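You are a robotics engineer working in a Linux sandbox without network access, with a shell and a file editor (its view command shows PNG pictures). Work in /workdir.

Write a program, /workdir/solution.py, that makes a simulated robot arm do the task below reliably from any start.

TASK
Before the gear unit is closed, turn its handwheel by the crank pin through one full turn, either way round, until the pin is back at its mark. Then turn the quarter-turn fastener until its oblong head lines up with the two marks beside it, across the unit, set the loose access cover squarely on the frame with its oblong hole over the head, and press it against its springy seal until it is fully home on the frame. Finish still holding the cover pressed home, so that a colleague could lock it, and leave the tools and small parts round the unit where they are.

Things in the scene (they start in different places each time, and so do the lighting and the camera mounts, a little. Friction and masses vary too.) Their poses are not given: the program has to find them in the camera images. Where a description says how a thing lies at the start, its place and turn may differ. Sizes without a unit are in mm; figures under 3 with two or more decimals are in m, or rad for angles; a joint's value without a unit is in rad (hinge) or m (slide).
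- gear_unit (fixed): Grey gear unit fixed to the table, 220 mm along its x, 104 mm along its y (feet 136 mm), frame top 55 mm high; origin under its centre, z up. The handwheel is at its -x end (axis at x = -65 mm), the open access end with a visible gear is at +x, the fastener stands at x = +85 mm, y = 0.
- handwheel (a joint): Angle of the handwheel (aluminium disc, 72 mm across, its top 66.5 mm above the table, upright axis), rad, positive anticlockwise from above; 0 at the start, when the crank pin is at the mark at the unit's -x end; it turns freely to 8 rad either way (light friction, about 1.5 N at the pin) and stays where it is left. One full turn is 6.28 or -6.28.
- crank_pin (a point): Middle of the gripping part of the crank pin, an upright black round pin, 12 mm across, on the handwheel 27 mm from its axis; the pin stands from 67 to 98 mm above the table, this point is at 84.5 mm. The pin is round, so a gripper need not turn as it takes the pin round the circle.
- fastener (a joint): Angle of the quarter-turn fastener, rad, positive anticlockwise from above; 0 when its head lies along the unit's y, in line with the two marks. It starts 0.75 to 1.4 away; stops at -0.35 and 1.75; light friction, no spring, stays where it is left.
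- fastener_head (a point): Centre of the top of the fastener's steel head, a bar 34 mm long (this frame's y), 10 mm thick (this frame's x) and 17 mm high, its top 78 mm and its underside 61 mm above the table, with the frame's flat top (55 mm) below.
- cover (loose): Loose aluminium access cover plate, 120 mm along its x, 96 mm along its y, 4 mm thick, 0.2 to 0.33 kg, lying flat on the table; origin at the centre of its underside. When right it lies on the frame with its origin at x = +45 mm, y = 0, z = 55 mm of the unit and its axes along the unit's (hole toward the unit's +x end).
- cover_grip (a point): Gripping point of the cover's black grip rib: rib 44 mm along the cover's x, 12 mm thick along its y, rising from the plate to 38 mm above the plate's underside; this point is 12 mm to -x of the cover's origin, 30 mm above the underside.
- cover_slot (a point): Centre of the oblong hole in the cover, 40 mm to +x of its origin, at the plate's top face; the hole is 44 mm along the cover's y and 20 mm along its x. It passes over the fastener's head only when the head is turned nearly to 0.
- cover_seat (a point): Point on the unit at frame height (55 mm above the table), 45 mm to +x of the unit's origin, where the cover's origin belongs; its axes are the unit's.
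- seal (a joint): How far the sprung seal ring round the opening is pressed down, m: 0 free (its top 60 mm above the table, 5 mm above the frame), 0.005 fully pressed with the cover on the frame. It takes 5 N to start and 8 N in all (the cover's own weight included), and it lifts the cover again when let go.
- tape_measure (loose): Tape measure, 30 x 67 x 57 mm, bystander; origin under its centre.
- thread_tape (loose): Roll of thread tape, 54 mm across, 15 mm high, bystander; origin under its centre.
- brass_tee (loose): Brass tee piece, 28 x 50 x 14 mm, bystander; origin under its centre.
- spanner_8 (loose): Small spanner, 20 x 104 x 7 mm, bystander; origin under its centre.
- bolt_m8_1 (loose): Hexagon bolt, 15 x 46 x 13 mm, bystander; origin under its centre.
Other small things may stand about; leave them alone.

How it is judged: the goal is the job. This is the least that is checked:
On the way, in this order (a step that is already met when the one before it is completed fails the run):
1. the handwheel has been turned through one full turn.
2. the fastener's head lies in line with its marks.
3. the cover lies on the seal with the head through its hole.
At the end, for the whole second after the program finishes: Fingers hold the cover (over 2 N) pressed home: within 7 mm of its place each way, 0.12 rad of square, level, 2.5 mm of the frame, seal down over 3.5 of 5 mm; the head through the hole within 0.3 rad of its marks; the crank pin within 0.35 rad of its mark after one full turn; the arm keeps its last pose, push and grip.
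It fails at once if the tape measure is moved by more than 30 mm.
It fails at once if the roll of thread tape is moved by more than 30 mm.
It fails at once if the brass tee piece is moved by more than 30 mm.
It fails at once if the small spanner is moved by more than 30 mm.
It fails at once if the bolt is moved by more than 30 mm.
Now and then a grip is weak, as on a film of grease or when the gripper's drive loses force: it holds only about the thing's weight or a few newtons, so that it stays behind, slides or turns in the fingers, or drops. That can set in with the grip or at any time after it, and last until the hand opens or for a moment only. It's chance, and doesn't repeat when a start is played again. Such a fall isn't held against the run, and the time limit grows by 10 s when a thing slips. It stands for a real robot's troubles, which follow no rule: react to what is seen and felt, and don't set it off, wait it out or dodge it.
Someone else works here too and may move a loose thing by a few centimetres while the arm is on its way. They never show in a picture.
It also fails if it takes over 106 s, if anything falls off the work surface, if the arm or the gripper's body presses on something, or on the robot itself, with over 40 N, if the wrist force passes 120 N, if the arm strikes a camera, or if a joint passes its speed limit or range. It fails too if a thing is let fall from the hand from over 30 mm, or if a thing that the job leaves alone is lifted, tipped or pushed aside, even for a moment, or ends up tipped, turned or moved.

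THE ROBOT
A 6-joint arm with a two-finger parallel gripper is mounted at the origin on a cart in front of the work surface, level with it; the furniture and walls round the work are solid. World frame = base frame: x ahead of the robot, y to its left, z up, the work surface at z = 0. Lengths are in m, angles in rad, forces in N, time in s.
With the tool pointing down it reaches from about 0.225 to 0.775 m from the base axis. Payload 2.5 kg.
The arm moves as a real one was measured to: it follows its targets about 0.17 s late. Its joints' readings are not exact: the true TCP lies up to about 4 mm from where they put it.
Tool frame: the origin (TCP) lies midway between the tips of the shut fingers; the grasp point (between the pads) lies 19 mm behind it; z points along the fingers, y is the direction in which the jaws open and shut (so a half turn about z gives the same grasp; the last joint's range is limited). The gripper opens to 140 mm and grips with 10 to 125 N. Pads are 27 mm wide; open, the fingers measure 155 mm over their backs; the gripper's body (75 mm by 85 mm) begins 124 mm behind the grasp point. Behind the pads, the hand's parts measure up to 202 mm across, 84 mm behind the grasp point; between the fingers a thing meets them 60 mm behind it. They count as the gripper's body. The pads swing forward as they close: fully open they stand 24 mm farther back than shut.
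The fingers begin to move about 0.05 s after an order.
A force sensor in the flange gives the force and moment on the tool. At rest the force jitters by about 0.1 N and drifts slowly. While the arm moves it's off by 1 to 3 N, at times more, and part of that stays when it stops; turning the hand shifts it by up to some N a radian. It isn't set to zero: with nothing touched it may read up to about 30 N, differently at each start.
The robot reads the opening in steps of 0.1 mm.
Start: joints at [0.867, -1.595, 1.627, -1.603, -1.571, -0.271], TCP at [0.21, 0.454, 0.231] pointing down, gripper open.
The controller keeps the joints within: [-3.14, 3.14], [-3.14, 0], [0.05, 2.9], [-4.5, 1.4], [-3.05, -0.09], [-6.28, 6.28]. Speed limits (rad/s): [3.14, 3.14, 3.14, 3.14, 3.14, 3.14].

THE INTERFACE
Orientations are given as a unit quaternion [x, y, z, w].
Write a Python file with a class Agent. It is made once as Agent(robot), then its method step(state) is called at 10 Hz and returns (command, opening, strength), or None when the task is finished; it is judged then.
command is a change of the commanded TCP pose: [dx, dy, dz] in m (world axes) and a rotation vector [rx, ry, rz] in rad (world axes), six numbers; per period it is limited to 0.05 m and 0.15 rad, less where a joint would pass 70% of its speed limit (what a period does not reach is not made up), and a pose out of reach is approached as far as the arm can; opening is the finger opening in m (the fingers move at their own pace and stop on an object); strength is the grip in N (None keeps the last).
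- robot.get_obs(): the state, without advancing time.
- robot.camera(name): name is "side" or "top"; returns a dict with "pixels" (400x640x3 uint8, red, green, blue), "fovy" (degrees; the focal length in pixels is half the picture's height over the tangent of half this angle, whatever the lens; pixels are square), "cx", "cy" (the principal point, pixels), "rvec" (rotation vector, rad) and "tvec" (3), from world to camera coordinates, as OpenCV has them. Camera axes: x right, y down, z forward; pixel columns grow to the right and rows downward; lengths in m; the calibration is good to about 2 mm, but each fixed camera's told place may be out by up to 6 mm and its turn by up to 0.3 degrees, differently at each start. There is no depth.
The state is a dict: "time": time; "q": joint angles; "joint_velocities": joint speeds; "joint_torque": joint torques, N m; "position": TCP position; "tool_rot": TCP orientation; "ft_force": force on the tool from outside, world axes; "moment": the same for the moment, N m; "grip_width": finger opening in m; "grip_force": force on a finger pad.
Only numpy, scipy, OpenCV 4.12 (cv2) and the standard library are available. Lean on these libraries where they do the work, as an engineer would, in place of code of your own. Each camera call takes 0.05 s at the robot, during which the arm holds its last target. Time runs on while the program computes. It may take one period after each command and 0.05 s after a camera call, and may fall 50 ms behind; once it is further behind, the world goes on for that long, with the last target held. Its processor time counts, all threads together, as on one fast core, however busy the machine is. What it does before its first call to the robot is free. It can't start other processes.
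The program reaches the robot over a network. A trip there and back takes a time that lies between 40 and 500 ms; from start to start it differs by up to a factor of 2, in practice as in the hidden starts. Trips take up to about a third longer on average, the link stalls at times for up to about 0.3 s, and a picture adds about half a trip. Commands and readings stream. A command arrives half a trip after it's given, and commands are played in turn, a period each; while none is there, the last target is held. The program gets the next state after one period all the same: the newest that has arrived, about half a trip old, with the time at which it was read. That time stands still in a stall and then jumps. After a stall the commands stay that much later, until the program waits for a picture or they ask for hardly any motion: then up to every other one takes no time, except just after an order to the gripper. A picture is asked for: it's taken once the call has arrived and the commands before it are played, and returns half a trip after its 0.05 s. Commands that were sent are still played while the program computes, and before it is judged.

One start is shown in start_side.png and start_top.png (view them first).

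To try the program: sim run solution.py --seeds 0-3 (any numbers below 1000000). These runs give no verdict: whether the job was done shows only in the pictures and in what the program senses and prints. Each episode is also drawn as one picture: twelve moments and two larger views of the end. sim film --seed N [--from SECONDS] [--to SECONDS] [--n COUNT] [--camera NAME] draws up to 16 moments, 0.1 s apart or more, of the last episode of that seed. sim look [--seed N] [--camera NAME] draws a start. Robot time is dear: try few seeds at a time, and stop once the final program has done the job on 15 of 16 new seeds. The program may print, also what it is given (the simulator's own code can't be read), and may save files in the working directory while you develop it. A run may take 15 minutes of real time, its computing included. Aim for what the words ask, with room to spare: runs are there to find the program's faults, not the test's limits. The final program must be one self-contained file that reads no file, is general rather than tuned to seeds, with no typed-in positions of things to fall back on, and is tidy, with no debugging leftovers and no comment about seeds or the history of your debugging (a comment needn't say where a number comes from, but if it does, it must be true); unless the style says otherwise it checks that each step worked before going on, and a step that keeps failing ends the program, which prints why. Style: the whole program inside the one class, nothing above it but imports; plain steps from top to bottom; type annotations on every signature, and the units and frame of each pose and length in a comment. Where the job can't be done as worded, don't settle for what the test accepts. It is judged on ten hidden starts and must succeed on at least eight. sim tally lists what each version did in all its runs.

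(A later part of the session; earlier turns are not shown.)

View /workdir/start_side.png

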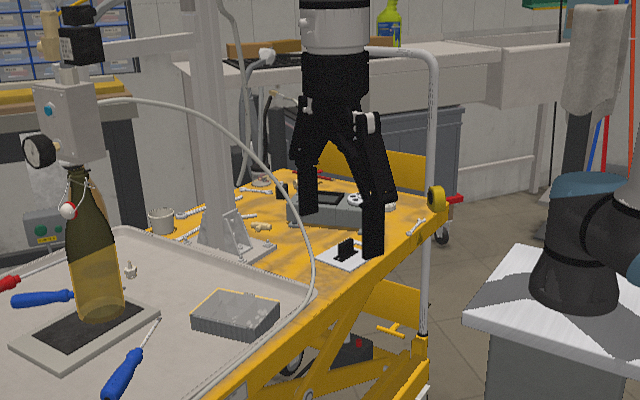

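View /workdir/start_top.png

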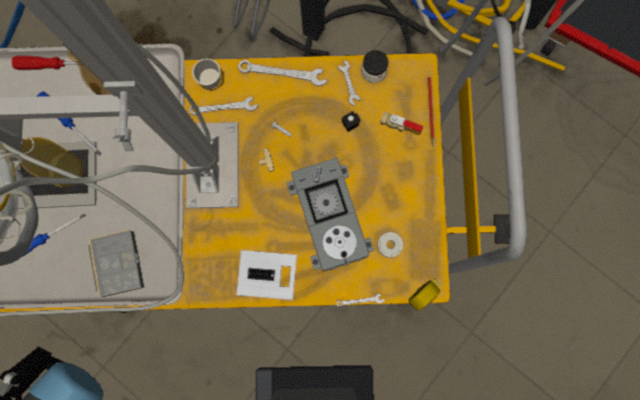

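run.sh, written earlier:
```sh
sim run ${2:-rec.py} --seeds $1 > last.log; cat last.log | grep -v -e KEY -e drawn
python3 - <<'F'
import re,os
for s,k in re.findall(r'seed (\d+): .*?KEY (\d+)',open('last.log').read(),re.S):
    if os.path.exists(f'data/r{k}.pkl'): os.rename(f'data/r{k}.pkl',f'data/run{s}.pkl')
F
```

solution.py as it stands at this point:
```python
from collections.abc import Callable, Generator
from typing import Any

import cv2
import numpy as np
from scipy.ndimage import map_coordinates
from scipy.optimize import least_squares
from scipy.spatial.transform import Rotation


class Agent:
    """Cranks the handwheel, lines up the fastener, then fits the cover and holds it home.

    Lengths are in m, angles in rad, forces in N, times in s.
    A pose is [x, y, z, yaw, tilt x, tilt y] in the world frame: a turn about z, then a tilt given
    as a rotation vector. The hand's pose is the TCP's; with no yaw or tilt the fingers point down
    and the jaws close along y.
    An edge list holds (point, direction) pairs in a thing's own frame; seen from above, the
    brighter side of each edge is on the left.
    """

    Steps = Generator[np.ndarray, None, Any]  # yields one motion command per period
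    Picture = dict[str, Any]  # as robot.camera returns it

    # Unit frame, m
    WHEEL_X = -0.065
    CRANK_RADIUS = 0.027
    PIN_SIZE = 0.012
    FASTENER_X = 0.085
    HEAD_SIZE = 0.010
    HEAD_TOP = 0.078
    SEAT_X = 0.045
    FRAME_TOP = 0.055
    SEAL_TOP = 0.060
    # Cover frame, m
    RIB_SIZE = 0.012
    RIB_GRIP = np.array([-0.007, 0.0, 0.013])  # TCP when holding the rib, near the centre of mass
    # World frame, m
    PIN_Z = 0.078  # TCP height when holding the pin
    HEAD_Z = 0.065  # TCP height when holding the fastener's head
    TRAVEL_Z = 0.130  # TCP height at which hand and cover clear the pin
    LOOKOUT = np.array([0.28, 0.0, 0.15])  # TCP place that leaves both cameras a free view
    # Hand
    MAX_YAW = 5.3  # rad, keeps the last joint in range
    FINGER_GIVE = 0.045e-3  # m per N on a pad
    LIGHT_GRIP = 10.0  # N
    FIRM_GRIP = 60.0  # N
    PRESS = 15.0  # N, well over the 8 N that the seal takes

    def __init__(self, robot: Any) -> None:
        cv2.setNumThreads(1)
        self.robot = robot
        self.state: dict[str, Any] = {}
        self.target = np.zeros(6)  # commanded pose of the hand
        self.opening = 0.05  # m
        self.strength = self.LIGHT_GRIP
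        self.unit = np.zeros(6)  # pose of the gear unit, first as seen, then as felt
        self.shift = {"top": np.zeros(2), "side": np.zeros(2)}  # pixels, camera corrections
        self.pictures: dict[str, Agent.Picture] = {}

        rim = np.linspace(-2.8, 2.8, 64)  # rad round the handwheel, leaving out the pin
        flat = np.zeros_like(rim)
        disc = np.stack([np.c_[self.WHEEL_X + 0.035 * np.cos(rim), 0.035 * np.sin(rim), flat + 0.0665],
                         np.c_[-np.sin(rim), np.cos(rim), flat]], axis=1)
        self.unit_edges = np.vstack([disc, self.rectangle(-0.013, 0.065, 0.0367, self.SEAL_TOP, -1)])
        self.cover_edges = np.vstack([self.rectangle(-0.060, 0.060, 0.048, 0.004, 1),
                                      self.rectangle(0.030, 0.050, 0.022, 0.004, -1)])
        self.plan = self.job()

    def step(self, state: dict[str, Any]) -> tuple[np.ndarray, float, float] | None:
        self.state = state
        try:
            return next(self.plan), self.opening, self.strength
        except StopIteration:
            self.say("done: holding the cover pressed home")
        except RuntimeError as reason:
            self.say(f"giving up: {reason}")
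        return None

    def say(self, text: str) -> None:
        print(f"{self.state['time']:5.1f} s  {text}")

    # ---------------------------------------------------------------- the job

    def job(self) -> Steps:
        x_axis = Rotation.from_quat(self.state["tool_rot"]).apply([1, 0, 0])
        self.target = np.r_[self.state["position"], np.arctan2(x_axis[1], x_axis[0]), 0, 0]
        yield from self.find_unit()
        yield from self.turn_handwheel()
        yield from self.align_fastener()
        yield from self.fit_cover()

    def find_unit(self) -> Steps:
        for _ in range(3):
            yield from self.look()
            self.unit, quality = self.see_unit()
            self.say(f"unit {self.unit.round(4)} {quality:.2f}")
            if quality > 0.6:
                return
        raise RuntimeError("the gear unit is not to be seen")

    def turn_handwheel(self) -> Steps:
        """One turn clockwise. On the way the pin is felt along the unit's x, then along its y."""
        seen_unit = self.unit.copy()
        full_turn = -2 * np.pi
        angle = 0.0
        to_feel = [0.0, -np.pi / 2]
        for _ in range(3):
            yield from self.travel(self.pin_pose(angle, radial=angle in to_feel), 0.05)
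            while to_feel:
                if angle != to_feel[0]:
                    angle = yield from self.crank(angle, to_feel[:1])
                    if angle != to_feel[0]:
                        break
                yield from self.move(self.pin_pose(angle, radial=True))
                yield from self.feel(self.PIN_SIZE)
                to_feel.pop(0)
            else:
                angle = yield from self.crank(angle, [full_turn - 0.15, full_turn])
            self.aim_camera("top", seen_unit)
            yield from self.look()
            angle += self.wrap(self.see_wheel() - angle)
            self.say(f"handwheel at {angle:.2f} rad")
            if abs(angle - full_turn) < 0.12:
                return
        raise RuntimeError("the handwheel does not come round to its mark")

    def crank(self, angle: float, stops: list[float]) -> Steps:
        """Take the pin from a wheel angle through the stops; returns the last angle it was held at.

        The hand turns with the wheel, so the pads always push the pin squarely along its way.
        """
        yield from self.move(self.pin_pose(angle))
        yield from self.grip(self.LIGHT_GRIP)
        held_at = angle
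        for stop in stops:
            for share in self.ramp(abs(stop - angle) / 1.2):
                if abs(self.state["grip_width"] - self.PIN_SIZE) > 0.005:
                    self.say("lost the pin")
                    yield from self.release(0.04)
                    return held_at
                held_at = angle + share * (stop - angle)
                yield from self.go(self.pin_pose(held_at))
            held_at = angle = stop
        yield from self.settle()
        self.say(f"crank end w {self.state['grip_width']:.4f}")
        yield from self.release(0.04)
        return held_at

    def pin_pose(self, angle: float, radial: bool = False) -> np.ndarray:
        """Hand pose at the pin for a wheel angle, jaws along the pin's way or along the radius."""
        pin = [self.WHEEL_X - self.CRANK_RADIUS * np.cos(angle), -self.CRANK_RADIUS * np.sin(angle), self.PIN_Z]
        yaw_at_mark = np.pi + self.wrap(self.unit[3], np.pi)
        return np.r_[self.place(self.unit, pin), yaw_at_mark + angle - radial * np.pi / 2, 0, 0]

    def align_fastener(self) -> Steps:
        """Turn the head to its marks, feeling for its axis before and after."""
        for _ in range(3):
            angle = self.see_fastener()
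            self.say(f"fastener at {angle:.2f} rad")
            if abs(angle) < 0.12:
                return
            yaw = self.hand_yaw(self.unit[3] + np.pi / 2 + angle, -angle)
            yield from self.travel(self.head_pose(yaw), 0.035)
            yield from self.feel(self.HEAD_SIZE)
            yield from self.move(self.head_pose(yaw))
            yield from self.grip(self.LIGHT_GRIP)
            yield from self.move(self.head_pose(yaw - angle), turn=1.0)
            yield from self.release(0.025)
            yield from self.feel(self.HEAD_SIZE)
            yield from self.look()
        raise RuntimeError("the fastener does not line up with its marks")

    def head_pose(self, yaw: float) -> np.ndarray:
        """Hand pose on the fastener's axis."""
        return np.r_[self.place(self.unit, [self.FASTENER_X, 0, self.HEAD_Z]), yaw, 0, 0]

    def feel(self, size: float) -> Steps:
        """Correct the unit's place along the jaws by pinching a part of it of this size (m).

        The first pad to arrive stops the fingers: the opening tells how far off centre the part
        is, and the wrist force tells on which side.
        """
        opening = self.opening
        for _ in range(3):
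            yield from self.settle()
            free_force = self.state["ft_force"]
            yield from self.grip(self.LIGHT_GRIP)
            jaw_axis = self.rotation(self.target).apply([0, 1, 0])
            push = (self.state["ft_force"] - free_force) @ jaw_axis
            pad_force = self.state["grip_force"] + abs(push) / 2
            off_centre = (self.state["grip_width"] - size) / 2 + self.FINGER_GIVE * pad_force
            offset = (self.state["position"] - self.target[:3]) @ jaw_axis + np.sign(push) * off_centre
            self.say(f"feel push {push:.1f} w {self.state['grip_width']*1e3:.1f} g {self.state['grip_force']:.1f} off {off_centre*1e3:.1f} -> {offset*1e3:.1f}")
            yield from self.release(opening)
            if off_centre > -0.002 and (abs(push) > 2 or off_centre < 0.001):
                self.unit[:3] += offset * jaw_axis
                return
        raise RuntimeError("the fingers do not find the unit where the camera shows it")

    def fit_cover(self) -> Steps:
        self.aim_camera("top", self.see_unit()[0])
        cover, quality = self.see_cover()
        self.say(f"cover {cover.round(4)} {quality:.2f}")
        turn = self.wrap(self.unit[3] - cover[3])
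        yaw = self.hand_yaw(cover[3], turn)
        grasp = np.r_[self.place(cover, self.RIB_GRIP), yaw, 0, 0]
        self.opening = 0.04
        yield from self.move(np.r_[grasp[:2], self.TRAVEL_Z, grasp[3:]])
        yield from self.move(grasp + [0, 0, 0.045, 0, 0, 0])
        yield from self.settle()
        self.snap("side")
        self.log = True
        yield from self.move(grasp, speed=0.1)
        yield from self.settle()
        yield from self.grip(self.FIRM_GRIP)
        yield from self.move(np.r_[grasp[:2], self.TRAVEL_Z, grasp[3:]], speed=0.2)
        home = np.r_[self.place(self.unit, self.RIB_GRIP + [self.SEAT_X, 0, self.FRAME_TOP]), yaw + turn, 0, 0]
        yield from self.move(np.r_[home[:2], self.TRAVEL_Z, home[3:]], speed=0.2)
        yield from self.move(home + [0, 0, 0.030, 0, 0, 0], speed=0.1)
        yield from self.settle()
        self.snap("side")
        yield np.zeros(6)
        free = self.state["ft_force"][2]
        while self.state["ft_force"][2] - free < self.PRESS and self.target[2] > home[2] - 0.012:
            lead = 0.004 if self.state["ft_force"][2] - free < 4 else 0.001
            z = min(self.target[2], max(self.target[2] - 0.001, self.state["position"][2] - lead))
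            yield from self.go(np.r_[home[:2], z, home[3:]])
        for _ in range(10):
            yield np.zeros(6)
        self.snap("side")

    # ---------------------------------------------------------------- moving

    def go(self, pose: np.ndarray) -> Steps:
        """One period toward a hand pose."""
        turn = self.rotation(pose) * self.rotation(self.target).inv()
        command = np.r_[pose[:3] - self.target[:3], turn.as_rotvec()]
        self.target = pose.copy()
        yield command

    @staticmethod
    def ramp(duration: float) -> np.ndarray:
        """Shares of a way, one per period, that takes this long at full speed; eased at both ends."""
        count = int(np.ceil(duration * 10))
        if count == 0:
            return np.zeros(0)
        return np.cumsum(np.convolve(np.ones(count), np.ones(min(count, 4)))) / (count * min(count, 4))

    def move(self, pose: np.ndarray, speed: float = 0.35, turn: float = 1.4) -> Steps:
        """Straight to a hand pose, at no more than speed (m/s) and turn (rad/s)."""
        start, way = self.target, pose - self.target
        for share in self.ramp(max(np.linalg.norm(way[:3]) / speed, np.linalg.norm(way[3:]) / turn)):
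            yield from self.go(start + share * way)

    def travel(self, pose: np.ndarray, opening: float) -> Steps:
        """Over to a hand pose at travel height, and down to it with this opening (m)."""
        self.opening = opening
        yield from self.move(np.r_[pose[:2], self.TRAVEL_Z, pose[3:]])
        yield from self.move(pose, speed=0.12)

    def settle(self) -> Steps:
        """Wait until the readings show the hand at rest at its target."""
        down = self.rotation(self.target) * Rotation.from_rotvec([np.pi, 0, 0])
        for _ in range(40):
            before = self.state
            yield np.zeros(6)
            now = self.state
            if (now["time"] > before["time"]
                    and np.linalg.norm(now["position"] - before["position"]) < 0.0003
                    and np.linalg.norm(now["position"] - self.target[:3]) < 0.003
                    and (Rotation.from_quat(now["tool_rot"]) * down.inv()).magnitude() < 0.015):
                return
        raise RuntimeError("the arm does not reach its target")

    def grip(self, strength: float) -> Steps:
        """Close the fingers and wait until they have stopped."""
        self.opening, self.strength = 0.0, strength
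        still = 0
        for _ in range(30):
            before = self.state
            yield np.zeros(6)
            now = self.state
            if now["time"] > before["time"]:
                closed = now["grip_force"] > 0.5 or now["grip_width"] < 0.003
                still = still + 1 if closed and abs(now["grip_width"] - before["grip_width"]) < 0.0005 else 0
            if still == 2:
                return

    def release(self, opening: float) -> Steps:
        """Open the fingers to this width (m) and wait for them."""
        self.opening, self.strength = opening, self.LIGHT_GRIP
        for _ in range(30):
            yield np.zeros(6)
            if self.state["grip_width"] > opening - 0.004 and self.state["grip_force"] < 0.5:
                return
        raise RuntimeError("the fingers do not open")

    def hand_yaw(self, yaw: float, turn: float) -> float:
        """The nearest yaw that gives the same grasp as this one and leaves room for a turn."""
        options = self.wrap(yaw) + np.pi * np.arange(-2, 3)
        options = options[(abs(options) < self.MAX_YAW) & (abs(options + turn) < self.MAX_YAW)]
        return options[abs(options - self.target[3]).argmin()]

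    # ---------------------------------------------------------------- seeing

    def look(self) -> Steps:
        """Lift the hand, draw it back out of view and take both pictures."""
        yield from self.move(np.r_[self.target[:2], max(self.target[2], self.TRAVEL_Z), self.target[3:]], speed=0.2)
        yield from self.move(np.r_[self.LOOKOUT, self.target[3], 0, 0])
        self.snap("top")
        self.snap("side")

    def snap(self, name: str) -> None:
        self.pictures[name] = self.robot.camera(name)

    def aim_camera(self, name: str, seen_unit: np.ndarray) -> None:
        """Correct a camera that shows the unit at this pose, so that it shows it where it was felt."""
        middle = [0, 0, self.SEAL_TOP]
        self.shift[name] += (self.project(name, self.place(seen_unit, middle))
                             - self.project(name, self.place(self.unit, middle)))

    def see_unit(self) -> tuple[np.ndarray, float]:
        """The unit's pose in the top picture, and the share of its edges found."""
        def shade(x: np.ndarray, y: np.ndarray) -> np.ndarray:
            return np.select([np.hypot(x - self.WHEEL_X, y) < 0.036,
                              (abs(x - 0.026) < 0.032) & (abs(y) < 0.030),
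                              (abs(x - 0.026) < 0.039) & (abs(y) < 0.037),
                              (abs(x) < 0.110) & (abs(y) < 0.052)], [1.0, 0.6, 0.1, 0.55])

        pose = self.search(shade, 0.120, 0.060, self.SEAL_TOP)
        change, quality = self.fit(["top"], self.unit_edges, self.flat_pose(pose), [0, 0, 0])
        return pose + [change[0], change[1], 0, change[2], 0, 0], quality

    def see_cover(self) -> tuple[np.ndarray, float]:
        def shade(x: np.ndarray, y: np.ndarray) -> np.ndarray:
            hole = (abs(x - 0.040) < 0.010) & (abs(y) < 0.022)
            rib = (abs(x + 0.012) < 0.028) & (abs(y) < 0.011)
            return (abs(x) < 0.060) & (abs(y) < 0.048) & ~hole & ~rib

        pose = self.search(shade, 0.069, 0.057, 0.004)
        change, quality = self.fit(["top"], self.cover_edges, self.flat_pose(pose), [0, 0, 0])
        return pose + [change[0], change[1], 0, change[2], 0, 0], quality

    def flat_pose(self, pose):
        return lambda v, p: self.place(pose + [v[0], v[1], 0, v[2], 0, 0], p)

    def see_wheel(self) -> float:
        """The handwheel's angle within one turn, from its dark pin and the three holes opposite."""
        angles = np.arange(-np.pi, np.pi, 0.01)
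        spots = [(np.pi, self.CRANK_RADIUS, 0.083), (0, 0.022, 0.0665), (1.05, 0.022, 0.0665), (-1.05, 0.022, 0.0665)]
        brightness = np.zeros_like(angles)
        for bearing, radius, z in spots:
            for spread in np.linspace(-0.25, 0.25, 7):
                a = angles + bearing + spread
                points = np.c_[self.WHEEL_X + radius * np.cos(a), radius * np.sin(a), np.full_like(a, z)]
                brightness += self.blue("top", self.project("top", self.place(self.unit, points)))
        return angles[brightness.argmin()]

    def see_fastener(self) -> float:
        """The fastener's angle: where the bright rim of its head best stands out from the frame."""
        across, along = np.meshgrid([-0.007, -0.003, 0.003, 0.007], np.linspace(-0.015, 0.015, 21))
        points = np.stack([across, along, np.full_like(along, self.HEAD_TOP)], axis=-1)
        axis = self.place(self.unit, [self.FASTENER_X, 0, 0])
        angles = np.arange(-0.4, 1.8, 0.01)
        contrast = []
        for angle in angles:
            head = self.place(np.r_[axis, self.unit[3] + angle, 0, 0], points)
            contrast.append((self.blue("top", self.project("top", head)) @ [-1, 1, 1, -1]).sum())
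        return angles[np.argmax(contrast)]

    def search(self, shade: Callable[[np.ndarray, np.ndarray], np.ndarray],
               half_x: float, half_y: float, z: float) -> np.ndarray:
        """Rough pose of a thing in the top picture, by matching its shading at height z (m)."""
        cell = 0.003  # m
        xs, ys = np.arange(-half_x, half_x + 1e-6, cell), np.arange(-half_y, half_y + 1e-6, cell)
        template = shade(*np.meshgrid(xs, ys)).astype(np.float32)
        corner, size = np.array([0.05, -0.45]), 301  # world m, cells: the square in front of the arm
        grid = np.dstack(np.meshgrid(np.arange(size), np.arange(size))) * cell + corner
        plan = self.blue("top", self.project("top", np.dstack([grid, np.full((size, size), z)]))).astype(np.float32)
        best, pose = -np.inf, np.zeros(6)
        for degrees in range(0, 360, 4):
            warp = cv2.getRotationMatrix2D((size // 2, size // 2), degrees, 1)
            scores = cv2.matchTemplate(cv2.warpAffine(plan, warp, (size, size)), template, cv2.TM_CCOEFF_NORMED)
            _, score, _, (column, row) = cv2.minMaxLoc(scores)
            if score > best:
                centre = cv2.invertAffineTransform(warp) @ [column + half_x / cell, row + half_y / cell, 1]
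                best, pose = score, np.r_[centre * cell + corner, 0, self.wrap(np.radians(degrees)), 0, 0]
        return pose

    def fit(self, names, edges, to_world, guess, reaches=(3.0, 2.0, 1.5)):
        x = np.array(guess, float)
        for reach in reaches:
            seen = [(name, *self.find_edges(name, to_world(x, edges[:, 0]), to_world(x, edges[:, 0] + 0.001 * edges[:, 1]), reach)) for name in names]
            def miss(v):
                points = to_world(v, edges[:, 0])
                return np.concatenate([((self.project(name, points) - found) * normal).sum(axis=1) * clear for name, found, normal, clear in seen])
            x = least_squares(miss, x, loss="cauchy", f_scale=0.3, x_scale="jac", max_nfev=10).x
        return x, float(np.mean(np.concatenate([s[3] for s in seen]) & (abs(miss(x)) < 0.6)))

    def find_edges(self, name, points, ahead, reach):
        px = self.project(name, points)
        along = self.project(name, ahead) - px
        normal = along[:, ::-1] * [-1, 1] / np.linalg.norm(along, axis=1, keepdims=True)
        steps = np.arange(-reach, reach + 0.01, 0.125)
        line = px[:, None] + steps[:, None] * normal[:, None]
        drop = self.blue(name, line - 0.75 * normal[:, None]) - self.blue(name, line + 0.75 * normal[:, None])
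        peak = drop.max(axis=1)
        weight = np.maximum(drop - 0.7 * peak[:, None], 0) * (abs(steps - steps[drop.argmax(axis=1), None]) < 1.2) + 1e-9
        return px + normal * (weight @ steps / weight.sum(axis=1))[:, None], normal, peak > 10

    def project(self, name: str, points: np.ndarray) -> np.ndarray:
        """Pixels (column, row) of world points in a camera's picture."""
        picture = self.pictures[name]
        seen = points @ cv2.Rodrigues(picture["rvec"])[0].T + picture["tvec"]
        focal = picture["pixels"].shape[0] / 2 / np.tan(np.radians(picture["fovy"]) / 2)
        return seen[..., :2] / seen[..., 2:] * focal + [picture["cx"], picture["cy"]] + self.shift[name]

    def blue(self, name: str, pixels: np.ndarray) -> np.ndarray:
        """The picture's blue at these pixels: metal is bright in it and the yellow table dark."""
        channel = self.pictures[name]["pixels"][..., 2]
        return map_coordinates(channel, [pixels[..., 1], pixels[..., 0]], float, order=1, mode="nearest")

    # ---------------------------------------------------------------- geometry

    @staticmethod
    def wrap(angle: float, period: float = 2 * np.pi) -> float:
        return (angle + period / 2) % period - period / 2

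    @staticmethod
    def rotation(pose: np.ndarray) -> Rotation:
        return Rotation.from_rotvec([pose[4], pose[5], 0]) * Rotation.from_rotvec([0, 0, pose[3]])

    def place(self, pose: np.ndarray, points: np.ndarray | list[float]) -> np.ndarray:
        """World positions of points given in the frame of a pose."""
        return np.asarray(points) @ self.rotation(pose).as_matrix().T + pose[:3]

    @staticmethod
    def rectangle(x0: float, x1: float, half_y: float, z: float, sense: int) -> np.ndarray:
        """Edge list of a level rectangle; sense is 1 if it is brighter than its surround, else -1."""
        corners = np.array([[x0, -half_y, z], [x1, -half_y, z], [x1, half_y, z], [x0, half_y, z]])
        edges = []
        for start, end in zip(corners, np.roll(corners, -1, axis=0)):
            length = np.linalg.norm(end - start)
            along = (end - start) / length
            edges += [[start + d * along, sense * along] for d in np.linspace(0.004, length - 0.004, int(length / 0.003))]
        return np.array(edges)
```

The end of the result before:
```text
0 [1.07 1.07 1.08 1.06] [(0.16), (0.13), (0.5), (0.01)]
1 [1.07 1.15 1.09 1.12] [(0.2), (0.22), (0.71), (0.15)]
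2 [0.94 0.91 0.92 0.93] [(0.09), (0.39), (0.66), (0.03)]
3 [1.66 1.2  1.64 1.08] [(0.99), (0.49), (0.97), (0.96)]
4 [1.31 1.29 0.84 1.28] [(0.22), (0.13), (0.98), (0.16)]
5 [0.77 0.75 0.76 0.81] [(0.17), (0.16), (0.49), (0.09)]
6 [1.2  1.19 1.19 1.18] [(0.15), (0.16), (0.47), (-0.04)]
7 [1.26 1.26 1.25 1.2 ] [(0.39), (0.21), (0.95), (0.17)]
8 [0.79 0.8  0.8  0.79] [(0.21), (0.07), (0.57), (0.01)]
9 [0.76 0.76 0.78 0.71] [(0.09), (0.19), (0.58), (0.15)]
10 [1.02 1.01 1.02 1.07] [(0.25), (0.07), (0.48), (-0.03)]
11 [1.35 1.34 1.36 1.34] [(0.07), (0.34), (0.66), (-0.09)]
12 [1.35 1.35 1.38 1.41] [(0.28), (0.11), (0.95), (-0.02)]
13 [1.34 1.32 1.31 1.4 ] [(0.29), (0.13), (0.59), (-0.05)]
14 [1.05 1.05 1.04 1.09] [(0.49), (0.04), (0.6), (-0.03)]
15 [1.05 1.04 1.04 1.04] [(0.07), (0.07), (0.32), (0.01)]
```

```bash
cd /workdir; python3 - <<'E'
s=open('solution.py').read()
s=s.replace('''where the bright rim of its head best stands out from the frame."""
        across, along = np.meshgrid([-0.007, -0.003, 0.003, 0.007], np.linspace(-0.015, 0.015, 21))''','''where frame, rim, groove, rim, frame best show as stripes."""
        across, along = np.meshgrid(np.linspace(-0.006, 0.006, 5), np.linspace(-0.014, 0.014, 21))''')
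s=s.replace('''(self.blue("top", self.project("top", head)) @ [-1, 1, 1, -1]).sum())''','''(self.sample("top", self.project("top", head), self.GREY) @ [-1, 2, -2, 2, -1]).sum())''')
s=s.replace('''    def blue(self, name: str, pixels: np.ndarray) -> np.ndarray:
        """The picture's blue at these pixels: metal is bright in it and the yellow table dark."""
        channel = self.pictures[name]["pixels"][..., 2]
        return map_coordinates(channel, [pixels[..., 1], pixels[..., 0]], float, order=1, mode="nearest")
''','''    def sample(self, name: str, pixels: np.ndarray, channels: tuple[int, ...] = BLUE) -> np.ndarray:
        """A picture's mean over colour channels at these pixels (column, row)."""
        image, where = self.pictures[name]["pixels"], [pixels[..., 1], pixels[..., 0]]
        return np.mean([map_coordinates(image[..., c], where, float, order=1, mode="nearest") for c in channels], axis=0)
''').replace('self.blue(','self.sample(')
s=s.replace('''
    def __init__''','''    # Colour channels; metal is bright in blue and the yellow table dark
    BLUE = (2,)
    GREY = (0, 1, 2)

    def __init__''')
open('solution.py','w').write(s)
E
bash run.sh 0-2
```

```text
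seed 0: ran (53.75 s, 0.5 s of it while the program computed)
  peaks (forces smoothed over 0.04 s; joint_speed as a share of its limit): {'wrist_N': 24.55, 'joint_speed': 0.41}
  printed:
      1.6 s  unit [ 0.571  -0.1784  0.     -0.2945  0.      0.    ] 1.00
      5.5 s  feel push 18.7 w 14.2 g 9.6 off 1.9 -> 3.5
     10.2 s  crank end w 0.0111
     13.1 s  feel push 8.9 w 11.1 g 11.9 off 0.3 -> 1.6
     20.8 s  crank end w 0.0111
     22.8 s  handwheel at -6.27 rad
     22.8 s  fastener at 1.08 rad
     27.4 s  feel push -5.0 w 9.2 g 14.6 off 0.4 -> -1.1
     31.4 s  feel push 3.9 w 9.4 g 12.6 off 0.3 -> 0.7
     34.3 s  fastener at 0.00 rad
     34.3 s  cover [0.4544 0.0821 0.     1.5439 0.     0.    ] 0.92
     52.0 s  done: holding the cover pressed home
seed 1: ran (45.05 s, 0.32 s of it while the program computed)
  peaks (forces smoothed over 0.04 s; joint_speed as a share of its limit): {'wrist_N': 23.78, 'joint_speed': 0.42}
  printed:
      1.6 s  unit [ 0.5202 -0.1057  0.      0.2754  0.      0.    ] 1.00
      5.0 s  feel push -19.3 w 11.4 g 9.7 off 0.6 -> -2.5
      9.4 s  crank end w 0.0111
     12.2 s  feel push -19.7 w 15.6 g 9.8 off 2.7 -> -5.0
     19.6 s  crank end w 0.0111
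     21.3 s  handwheel at -6.30 rad
     21.3 s  fastener at 1.15 rad
     24.9 s  feel push 3.5 w 9.2 g 14.2 off 0.3 -> 0.9
     28.2 s  feel push -2.4 w 9.2 g 13.8 off 0.3 -> -0.5
     30.5 s  fastener at 0.00 rad
     30.5 s  cover [ 0.5053  0.0526  0.     -0.4374  0.      0.    ] 0.95
     43.5 s  done: holding the cover pressed home
seed 2: ran (47.3 s, 0.39 s of it while the program computed)
  peaks (forces smoothed over 0.04 s; joint_speed as a share of its limit): {'wrist_N': 24.95, 'joint_speed': 0.41}; upsets: ['cover was moved 19 mm at 7.9 s']
  printed:
      1.6 s  unit [ 0.5752 -0.05    0.     -0.2539  0.      0.    ] 0.99
      5.0 s  feel push 18.2 w 18.6 g 9.4 off 4.1 -> 5.6
      9.5 s  crank end w 0.0111
     12.1 s  feel push 0.0 w 11.1 g 13.1 off 0.1 -> 0.2
     19.6 s  crank end w 0.0111
     21.3 s  handwheel at -6.26 rad
     21.3 s  fastener at 0.90 rad
     25.1 s  feel push -7.8 w 9.1 g 15.1 off 0.4 -> -1.3
     28.3 s  feel push 6.2 w 9.4 g 12.7 off 0.4 -> 0.9
     30.7 s  fastener at 0.01 rad
     30.7 s  cover [ 0.4625  0.1546  0.     -0.013   0.      0.    ] 0.91
     45.7 s  done: holding the cover pressed home
3 run
```

View /workdir/pics/film_18_0.png

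```bash
cd /workdir; ls pics; cat > show.py <<'E'
import sys,pickle,numpy as np
L,P=pickle.load(open(f'data/run{sys.argv[1]}.pkl','rb'))
t0,t1=float(sys.argv[2]),float(sys.argv[3]); k=int(sys.argv[4]) if len(sys.argv)>4 else 1
f0=None
for st,tg,o in L[::k]:
    if t0<=st['time']<=t1:
        if f0 is None: f0=st['ft_force'];m0=st['moment']
        print(f"{st['time']:.2f} tz{tg[2]*1e3:.1f} z{st['position'][2]*1e3:.2f} dxy{((st['position']-tg[:3])[:2]*1e3).round(1)} w{st['grip_width']*1e3:.1f} g{st['grip_force']:.1f} F{(st['ft_force']-f0).round(1)} M{(st['moment']-m0).round(2)}")
E
python3 show.py 0 37.5 53
python3 - <<'E'
import pickle,cv2,numpy as np
rows=[]
for s in range(3):
    L,P=pickle.load(open(f'data/run{s}.pkl','rb'))
    rows.append(np.hstack([cv2.resize(p['pic']['pixels'][150:290,260:420,::-1],None,fx=3,fy=3,interpolation=cv2.INTER_CUBIC) for p in P[-4:]]))
cv2.imwrite('m.png',np.vstack(rows))
E
```

View /workdir/m.png

```text
The path /workdir/pics/film_18_0.png does not exist. Please provide a valid path.
```

```text
film_17_0.png
film_20_0.png
film_20_1.png
film_20_2.png
look_1.png
look_2.png
look_3.png
37.54 tz133.6 z137.08 dxy[-29.6 -12.8] w40.0 g0.0 F[0. 0. 0.] M[0. 0. 0.]
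37.64 tz132.8 z136.28 dxy[-29.5 -12.8] w40.0 g0.0 F[-0.6  0.5  0.8] M[-0.    0.02  0.01]
37.73 tz132.0 z135.55 dxy[-30.1 -13.1] w40.0 g0.0 F[ 1.1 -0.2  1.6] M[-0.07 -0.01 -0.  ]
37.83 tz131.2 z134.75 dxy[-30.1 -13.1] w40.0 g0.0 F[ 1.2 -0.   1.1] M[-0.04 -0.03 -0.  ]
37.93 tz130.6 z133.95 dxy[-28.4 -12.3] w40.0 g0.0 F[ 1.3 -0.6  1.2] M[-0.07 -0.04  0.01]
38.04 tz130.2 z133.07 dxy[-24.3 -10.6] w40.0 g0.0 F[ 2.2 -0.5  1.2] M[-0.09 -0.06  0.01]
38.12 tz130.0 z132.41 dxy[-20.3  -8.8] w40.0 g0.0 F[ 2.9 -2.4  1.8] M[-0.13 -0.07 -0.01]
38.24 tz122.0 z131.50 dxy[-12.5  -5.5] w40.0 g0.0 F[ 4.  -2.2  1.9] M[-0.12 -0.11 -0.  ]
38.34 tz106.0 z130.85 dxy[-7.1 -3.1] w40.0 g0.0 F[ 5.  -1.4  1.6] M[-0.11 -0.11  0.01]
38.44 tz82.0 z130.37 dxy[-3.3 -1.4] w40.0 g0.0 F[ 5.9 -1.6  1. ] M[-0.12 -0.14 -0.01]
38.53 tz66.0 z128.78 dxy[-1.1 -0.6] w40.0 g0.0 F[ 5.6 -0.4  2. ] M[-0.11 -0.15  0.  ]
38.64 tz58.0 z121.15 dxy[-0.  -0.2] w40.0 g0.0 F[5.7 0.3 1.4] M[-0.08 -0.14  0.02]
38.74 tz58.0 z106.68 dxy[ 0.5 -0.1] w40.0 g0.0 F[ 5.9 -0.2  1.8] M[-0.12 -0.16  0.  ]
38.83 tz58.0 z89.28 dxy[ 0.5 -0.1] w40.0 g0.0 F[ 5.2 -0.3  1.4] M[-0.13 -0.13 -0.01]
38.94 tz58.0 z72.02 dxy[ 0.1 -0. ] w40.0 g0.0 F[ 6.8  0.2 -0.3] M[-0.1  -0.14 -0.  ]
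39.04 tz58.0 z62.80 dxy[-0.2  0. ] w40.0 g0.0 F[ 5.7 -0.4 -0.1] M[-0.12 -0.11 -0.01]
39.14 tz58.0 z59.51 dxy[-0.1  0. ] w40.0 g0.0 F[5.6 0.4 1. ] M[-0.07 -0.13  0.01]
39.24 tz58.0 z58.44 dxy[-0.  0.] w40.0 g0.0 F[ 5.5 -0.3  1.2] M[-0.12 -0.11  0.  ]
39.34 tz58.0 z58.13 dxy[-0.  0.] w40.0 g0.0 F[ 5.8 -0.4  1.1] M[-0.14 -0.13  0.02]
39.44 tz55.7 z58.04 dxy[-0. -0.] w40.0 g0.0 F[ 5.9 -0.4  1. ] M[-0.11 -0.13  0.01]
39.84 tz51.2 z58.00 dxy[-0. -0.] w40.0 g0.0 F[ 5.7 -0.2  1.1] M[-0.11 -0.13 -0.  ]
39.94 tz44.5 z58.00 dxy[-0. -0.] w40.0 g0.0 F[ 5.8 -0.1  1. ] M[-0.11 -0.12  0.01]
40.04 tz35.5 z57.44 dxy[ 0.1 -0. ] w40.0 g0.0 F[ 5.5 -0.2  1.2] M[-0.12 -0.13 -0.01]
40.14 tz26.5 z55.26 dxy[ 0.1 -0. ] w40.0 g0.0 F[ 5.7 -0.9  1.4] M[-0.12 -0.14 -0.  ]
40.24 tz19.7 z50.96 dxy[ 0.1 -0. ] w40.0 g0.0 F[ 5.7 -1.2  1.7] M[-0.15 -0.13 -0.01]
40.34 tz15.2 z44.58 dxy[ 0.2 -0. ] w40.0 g0.0 F[ 5.9 -1.   1.4] M[-0.13 -0.14 -0.03]
40.44 tz13.0 z36.49 dxy[ 0.2 -0. ] w40.0 g0.0 F[ 5.4 -0.4  1.4] M[-0.09 -0.12  0.01]
40.54 tz13.0 z28.32 dxy[ 0.1 -0. ] w40.0 g0.0 F[ 6.5 -0.9  1.2] M[-0.1  -0.15  0.01]
40.64 tz13.0 z21.59 dxy[-0. -0.] w40.0 g0.0 F[ 5.8 -0.6  1.6] M[-0.11 -0.13 -0.  ]
40.73 tz13.0 z17.18 dxy[-0. -0.] w40.0 g0.0 F[ 5.3 -1.2  1.3] M[-0.13 -0.11  0.  ]
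40.83 tz13.0 z14.43 dxy[-0.1  0. ] w40.0 g0.0 F[ 5.3 -0.3  0.4] M[-0.12 -0.12  0.02]
40.93 tz13.0 z13.43 dxy[-0.1  0. ] w40.0 g0.0 F[ 5.2 -0.3  1.4] M[-0.11 -0.1  -0.  ]
41.04 tz13.0 z13.12 dxy[-0.  0.] w40.0 g0.0 F[5.1 0.  1.6] M[-0.12 -0.09  0.  ]
41.14 tz13.0 z13.03 dxy[-0. -0.] w40.0 g0.0 F[ 5.1 -0.4  1.3] M[-0.11 -0.12 -0.  ]
41.24 tz13.0 z13.01 dxy[-0. -0.] w40.0 g0.0 F[ 5.4 -0.2  1.4] M[-0.11 -0.11  0.01]
41.34 tz13.0 z13.01 dxy[ 0. -0.] w40.0 g0.0 F[ 5.3 -0.4  1.1] M[-0.11 -0.13  0.01]
41.44 tz13.0 z13.00 dxy[-0. -0.] w19.7 g0.0 F[ 5.4 -0.1  1.3] M[-0.11 -0.11 -0.  ]
41.53 tz13.0 z13.23 dxy[0.2 0. ] w9.4 g60.3 F[ 4.8 -0.1  5.1] M[0.03 0.03 0.  ]
41.63 tz13.0 z13.23 dxy[0.2 0. ] w9.4 g60.3 F[4.8 0.6 4.3] M[-0.    0.02  0.01]
41.74 tz17.9 z13.23 dxy[0.2 0. ] w9.4 g60.3 F[4.8 0.2 4.5] M[ 0.01  0.01 -0.01]
41.83 tz27.6 z13.23 dxy[0.2 0. ] w9.4 g60.3 F[5.  0.1 4.8] M[-0.    0.01 -0.01]
41.94 tz42.2 z13.24 dxy[0.2 0. ] w9.4 g60.3 F[ 5.2 -0.2  4.1] M[ 0.01 -0.04 -0.01]
42.04 tz61.8 z14.13 dxy[-0.2  0. ] w9.4 g59.7 F[ 5.5 -0.6 -2.5] M[-0.11 -0.11  0.  ]
42.14 tz81.2 z18.77 dxy[-0.3  0. ] w9.4 g59.7 F[ 5.9 -0.9 -3. ] M[-0.12 -0.14  0.  ]
42.23 tz100.8 z26.96 dxy[-0.3  0. ] w9.4 g59.7 F[ 6.  -0.5 -1.6] M[-0.12 -0.11 -0.  ]
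42.34 tz115.4 z41.76 dxy[-0.1  0. ] w9.4 g59.7 F[ 6.4 -1.3 -2.1] M[-0.12 -0.12 -0.01]
42.43 tz125.1 z57.73 dxy[ 0.2 -0. ] w9.4 g59.7 F[ 6.  -1.3 -1.7] M[-0.12 -0.15 -0.  ]
42.54 tz130.0 z78.15 dxy[ 0.3 -0. ] w9.4 g59.7 F[ 4.7 -1.3 -1.3] M[-0.13 -0.09  0.  ]
42.63 tz130.0 z94.33 dxy[-1.9  4. ] w9.4 g59.7 F[ 6.2 -1.2 -1.2] M[-0.13 -0.12 -0.  ]
42.74 tz130.0 z110.25 dxy[-6.7 12.2] w9.4 g59.7 F[ 6.3 -1.3 -1.2] M[-0.11 -0.11 -0.01]
42.84 tz130.0 z120.80 dxy[-13.9  24.4] w9.4 g59.7 F[ 6.6 -0.7 -0.4] M[-0.13 -0.13  0.  ]
42.94 tz130.0 z126.76 dxy[-22.8  39.9] w9.4 g59.7 F[ 4.9 -0.2 -1.8] M[-0.06 -0.07 -0.  ]
43.04 tz130.0 z128.92 dxy[-30.3  52.6] w9.4 g59.7 F[ 5.1  0.3 -1.2] M[-0.02 -0.08  0.  ]
43.14 tz130.0 z129.58 dxy[-35.4  61.6] w9.4 g59.7 F[ 5.1  0.7 -1.5] M[-0.03 -0.09  0.02]
43.23 tz130.0 z129.82 dxy[-38.9  67.8] w9.4 g59.7 F[ 4.7 -0.1 -0.2] M[-0.01 -0.06  0.01]
43.34 tz130.0 z129.91 dxy[-39.3  68.6] w9.4 g59.7 F[ 3.4 -0.5 -1.6] M[-0.07 -0.05 -0.  ]
43.44 tz130.0 z129.93 dxy[-39.6  69.2] w9.4 g59.7 F[ 3.6 -1.4 -2.1] M[-0.09 -0.05  0.  ]
43.54 tz130.0 z129.94 dxy[-39.7  69.4] w9.4 g59.7 F[ 2.8 -0.3 -2.1] M[-0.05 -0.05  0.01]
43.64 tz130.0 z129.95 dxy[-39.7  69.4] w9.4 g59.7 F[ 3.4 -0.7 -0.7] M[-0.05 -0.05  0.01]
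43.73 tz130.0 z129.94 dxy[-40.5  70.8] w9.4 g59.7 F[ 1.   1.4 -0.7] M[-0.03 -0.03  0.01]
43.83 tz130.0 z129.96 dxy[-40.5  70.8] w9.4 g59.7 F[ 1.2  0.5 -0.7] M[-0.04 -0.03  0.01]
43.88 tz130.0 z129.96 dxy[-46.   80.3] w9.4 g59.7 F[ 2.4 -0.7 -1.2] M[-0.04 -0.03  0.01]
44.04 tz130.0 z129.97 dxy[-39.7  69.5] w9.4 g59.7 F[ 0.5  0.4 -1. ] M[-0.01 -0.03  0.01]
44.13 tz130.0 z129.84 dxy[-42.3  73.5] w9.4 g59.7 F[ 0.3  1.6 -1.8] M[-0.09 -0.08  0.01]
44.23 tz130.0 z129.86 dxy[-43.3  75.3] w9.4 g59.7 F[ 0.2  2.3 -1.1] M[0.11 0.08 0.01]
44.34 tz130.0 z129.98 dxy[-39.2  68.4] w9.4 g59.7 F[-2.3  2.5 -2.6] M[ 0.08  0.03 -0.  ]
44.44 tz130.0 z129.99 dxy[-32.5  56.9] w9.4 g59.7 F[-1.2  5.6 -2. ] M[ 0.08 -0.02  0.  ]
44.53 tz128.0 z129.99 dxy[-24.   42.1] w9.4 g59.7 F[ 0.   4.3 -0.7] M[ 0.07 -0.03  0.01]
44.64 tz124.0 z129.92 dxy[-14.8  25.9] w9.4 g59.7 F[ 0.1  2.5 -1.5] M[ 0.02 -0.06  0.  ]
44.74 tz118.0 z129.81 dxy[-8.1 14.1] w9.4 g59.7 F[-1.5  3.3 -2.9] M[-0.   -0.07 -0.  ]
44.83 tz110.0 z129.73 dxy[-3.9  6.6] w9.4 g59.7 F[-0.8  4.4 -1.8] M[-0.   -0.11 -0.  ]
44.94 tz104.0 z129.03 dxy[-1.2  2. ] w9.4 g59.7 F[-0.2  4.7 -2. ] M[ 0.06 -0.09 -0.01]
45.04 tz100.0 z126.81 dxy[-0.4  0.6] w9.4 g59.7 F[-0.4  4.5 -1.1] M[ 0.1  -0.05 -0.  ]
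45.14 tz98.0 z122.70 dxy[-0.2  0.2] w9.4 g59.7 F[-1.4  4.2 -0.6] M[ 0.11 -0.03  0.  ]
45.24 tz98.0 z116.76 dxy[-0.1  0.1] w9.4 g59.7 F[-1.3  3.9 -0.8] M[ 0.1  -0.04 -0.01]
45.34 tz98.0 z110.08 dxy[-0.1  0.1] w9.4 g59.7 F[-1.   5.3 -1.5] M[ 0.12 -0.03 -0.  ]
45.44 tz98.0 z104.49 dxy[-0.2  0.1] w9.4 g59.7 F[-0.8  4.2 -1.9] M[ 0.09 -0.06  0.02]
45.53 tz98.0 z100.93 dxy[-0.1  0.1] w9.4 g59.7 F[-0.8  4.5 -1.6] M[ 0.1  -0.05 -0.02]
45.64 tz98.0 z98.67 dxy[-0.2  0.1] w9.4 g59.7 F[-1.1  5.  -1.6] M[ 0.1  -0.04 -0.01]
45.74 tz98.0 z98.04 dxy[-0.2  0.1] w9.4 g59.7 F[-1.1  4.7 -0.9] M[ 0.11 -0.04  0.  ]
45.84 tz98.0 z97.85 dxy[-0.1  0.1] w9.4 g59.7 F[-1.2  4.7 -0.7] M[ 0.1  -0.04 -0.  ]
46.32 tz97.0 z97.77 dxy[-0.1  0.1] w9.4 g59.7 F[-0.9  4.6 -0.9] M[ 0.14 -0.03 -0.01]
46.40 tz96.0 z97.77 dxy[-0.1  0.1] w9.4 g59.7 F[-0.9  5.2 -0.8] M[ 0.11 -0.04 -0.  ]
46.52 tz95.0 z97.77 dxy[-0.1  0.1] w9.4 g59.7 F[-1.   4.9 -1. ] M[ 0.11 -0.03  0.01]
46.62 tz94.0 z97.53 dxy[-0.1  0.1] w9.4 g59.7 F[-0.9  4.7 -0.7] M[ 0.12 -0.03 -0.  ]
46.72 tz93.0 z96.80 dxy[-0.1  0.1] w9.4 g59.7 F[-1.   4.6 -0.7] M[ 0.1  -0.05 -0.01]
46.82 tz92.0 z95.89 dxy[-0.1  0.1] w9.4 g59.7 F[-0.6  5.  -0.8] M[ 0.11 -0.06  0.  ]
46.92 tz91.0 z94.91 dxy[-0.1  0.1] w9.4 g59.7 F[-0.5  5.2 -0.8] M[ 0.11 -0.05 -0.  ]
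47.01 tz90.0 z94.01 dxy[-0.1  0.1] w9.4 g59.7 F[-0.8  4.9 -1.2] M[ 0.11 -0.05  0.  ]
47.12 tz89.0 z92.92 dxy[-0.1  0.1] w9.4 g59.7 F[-0.6  5.  -1. ] M[ 0.12 -0.05 -0.  ]
47.22 tz88.0 z91.93 dxy[-0.1  0.1] w9.4 g59.7 F[-0.7  5.6 -1.1] M[ 0.15 -0.05 -0.01]
47.32 tz87.0 z90.93 dxy[-0.1  0.1] w9.4 g59.7 F[-1.1  5.2 -0.6] M[ 0.12 -0.04 -0.  ]
47.42 tz86.0 z89.92 dxy[-0.1  0.1] w9.4 g59.7 F[-0.5  5.1 -0.5] M[ 0.11 -0.04  0.  ]
47.52 tz85.0 z88.93 dxy[-0.1  0.1] w9.4 g59.7 F[-0.5  4.3 -1.3] M[ 0.11 -0.06 -0.01]
47.62 tz84.0 z87.94 dxy[-0.1  0.1] w9.4 g59.7 F[-0.7  4.4 -1.1] M[ 0.1  -0.04 -0.  ]
47.71 tz83.0 z87.01 dxy[-0.1  0.1] w9.4 g59.7 F[-1.3  4.6 -0.8] M[ 0.09 -0.03  0.01]
47.81 tz82.0 z86.02 dxy[-0.1  0.1] w9.4 g59.7 F[-0.5  4.1 -0.8] M[ 0.08 -0.05  0.  ]
47.92 tz81.0 z84.93 dxy[-0.1  0.1] w9.4 g59.7 F[-0.2  4.7 -1.1] M[ 0.11 -0.06  0.  ]
48.01 tz80.0 z84.01 dxy[-0.1  0.1] w9.4 g59.7 F[-0.5  4.9 -1.2] M[ 0.09 -0.08 -0.01]
48.11 tz79.0 z83.02 dxy[-0.1  0.1] w9.4 g59.7 F[-0.2  4.5 -1.4] M[ 0.11 -0.05  0.02]
48.21 tz78.0 z82.02 dxy[-0.1  0.1] w9.4 g59.7 F[-0.8  4.2 -0.9] M[ 0.1  -0.03 -0.01]
48.32 tz77.0 z80.94 dxy[-0.1  0.1] w9.4 g59.7 F[-1.4  4.  -1.1] M[ 0.07 -0.05  0.01]
48.41 tz76.0 z80.03 dxy[-0.1  0.1] w9.4 g59.7 F[-0.5  5.1 -1.1] M[ 0.1  -0.06 -0.  ]
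48.52 tz75.0 z78.95 dxy[-0.1  0.1] w9.4 g59.7 F[-0.5  4.7 -0.7] M[ 0.09 -0.04 -0.  ]
48.62 tz74.0 z77.95 dxy[-0.1  0.1] w9.4 g59.7 F[-0.7  4.2 -1. ] M[ 0.1  -0.04 -0.01]
48.72 tz73.0 z76.95 dxy[-0.1  0.1] w9.4 g59.7 F[-0.7  4.5 -0.9] M[ 0.12 -0.06  0.  ]
48.82 tz72.0 z75.95 dxy[-0.1  0.1] w9.4 g59.7 F[-0.5  4.9 -1. ] M[ 0.12 -0.05  0.  ]
48.92 tz71.0 z74.95 dxy[-0.1  0.1] w9.4 g59.7 F[-0.5  5.1 -1.3] M[ 0.13 -0.05 -0.01]
49.02 tz70.0 z74.04 dxy[-0.1  0. ] w9.4 g60.0 F[-0.7  4.7  2.4] M[0.11 0.09 0.01]
49.12 tz70.0 z73.36 dxy[-0.1 -0. ] w9.4 g60.2 F[-2.1  5.   4.8] M[ 0.35  0.58 -0.01]
49.22 tz70.0 z72.44 dxy[-0. -0.] w9.4 g60.3 F[-3.   5.5  4.9] M[ 0.38  0.65 -0.01]
49.30 tz70.0 z71.64 dxy[-0. -0.] w9.4 g60.3 F[-2.4  5.2  5.8] M[ 0.4   0.71 -0.02]
49.42 tz69.7 z70.74 dxy[-0. -0.] w9.4 g60.4 F[-2.4  5.3  6.1] M[ 0.42  0.74 -0.01]
49.52 tz69.5 z70.46 dxy[-0. -0.] w9.4 g60.4 F[-2.9  5.1  5.7] M[0.46 0.78 0.  ]
49.62 tz69.4 z70.36 dxy[-0. -0.] w9.4 g60.4 F[-2.7  5.1  5.8] M[ 0.46  0.8  -0.01]
49.72 tz69.3 z70.28 dxy[-0. -0.] w9.4 g60.4 F[-2.9  5.4  5.8] M[0.46 0.81 0.  ]
49.82 tz69.1 z70.08 dxy[-0. -0.] w9.4 g60.4 F[-2.8  5.2  6.2] M[ 0.48  0.84 -0.  ]
49.91 tz68.9 z69.87 dxy[-0. -0.] w9.4 g60.4 F[-2.5  5.1  5.9] M[0.46 0.84 0.  ]
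50.02 tz68.7 z69.72 dxy[-0. -0.] w9.4 g60.4 F[-2.9  4.9  6.5] M[ 0.46  0.85 -0.02]
50.12 tz68.6 z69.60 dxy[-0. -0.] w9.4 g60.4 F[-2.3  5.1  6.4] M[0.49 0.87 0.  ]
50.22 tz68.4 z69.43 dxy[-0. -0.] w9.4 g60.5 F[-3.2  5.3  6.1] M[0.49 0.89 0.  ]
50.32 tz68.3 z69.26 dxy[-0. -0.] w9.4 g60.5 F[-2.5  5.3  6.5] M[0.49 0.89 0.  ]
50.42 tz68.1 z69.11 dxy[-0. -0.] w9.4 g60.5 F[-3.   5.2  6.1] M[0.51 0.9  0.01]
50.52 tz68.0 z68.97 dxy[-0. -0.] w9.4 g60.6 F[-3.3  5.6  7.2] M[ 0.55  1.06 -0.01]
50.61 tz67.9 z68.93 dxy[-0.  -0.1] w9.4 g60.7 F[-4.3  5.8  9.1] M[ 0.64  1.31 -0.01]
50.70 tz67.9 z68.89 dxy[-0.  -0.1] w9.4 g60.9 F[-4.9  6.1 10.8] M[ 0.78  1.58 -0.01]
50.73 tz67.9 z68.87 dxy[-0.  -0.1] w9.4 g61.0 F[-5.7  6.1 11.3] M[ 0.82  1.67 -0.02]
50.91 tz67.8 z68.84 dxy[-0.  -0.1] w9.4 g61.2 F[-6.4  6.5 13.9] M[ 0.99  2.06 -0.02]
51.02 tz67.8 z68.83 dxy[-0.  -0.1] w9.4 g61.3 F[-6.8  6.9 14.2] M[1.04 2.18 0.01]
51.12 tz67.8 z68.83 dxy[-0.  -0.1] w9.4 g61.4 F[-7.4  6.8 15.1] M[ 1.07  2.25 -0.01]
51.22 tz67.8 z68.82 dxy[-0.  -0.1] w9.4 g61.4 F[-7.1  6.9 15.3] M[ 1.11  2.3  -0.02]
51.32 tz67.8 z68.81 dxy[-0.  -0.1] w9.4 g61.4 F[-7.4  6.9 15.2] M[ 1.11  2.35 -0.02]
51.41 tz67.8 z68.82 dxy[ 0.  -0.1] w9.4 g61.4 F[-7.3  7.2 15.3] M[ 1.12  2.35 -0.03]
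51.52 tz67.8 z68.82 dxy[-0.  -0.1] w9.4 g61.4 F[-7.4  7.2 15.6] M[ 1.15  2.36 -0.01]
51.62 tz67.8 z68.82 dxy[-0.  -0.1] w9.4 g61.4 F[-7.3  7.1 15.6] M[ 1.13  2.36 -0.01]
51.71 tz67.8 z68.81 dxy[-0.  -0.1] w9.4 g61.4 F[-7.3  7.3 15.3] M[ 1.14  2.37 -0.01]
51.82 tz67.8 z68.81 dxy[-0.  -0.1] w9.4 g61.4 F[-7.4  7.  15.4] M[ 1.13  2.37 -0.01]
51.92 tz67.8 z68.81 dxy[-0.  -0.1] w9.4 g61.4 F[-7.3  6.9 15.5] M[ 1.14  2.37 -0.01]
52.02 tz67.8 z68.82 dxy[-0.  -0.1] w9.4 g61.4 F[-7.5  6.8 15.6] M[ 1.15  2.36 -0.03]
```

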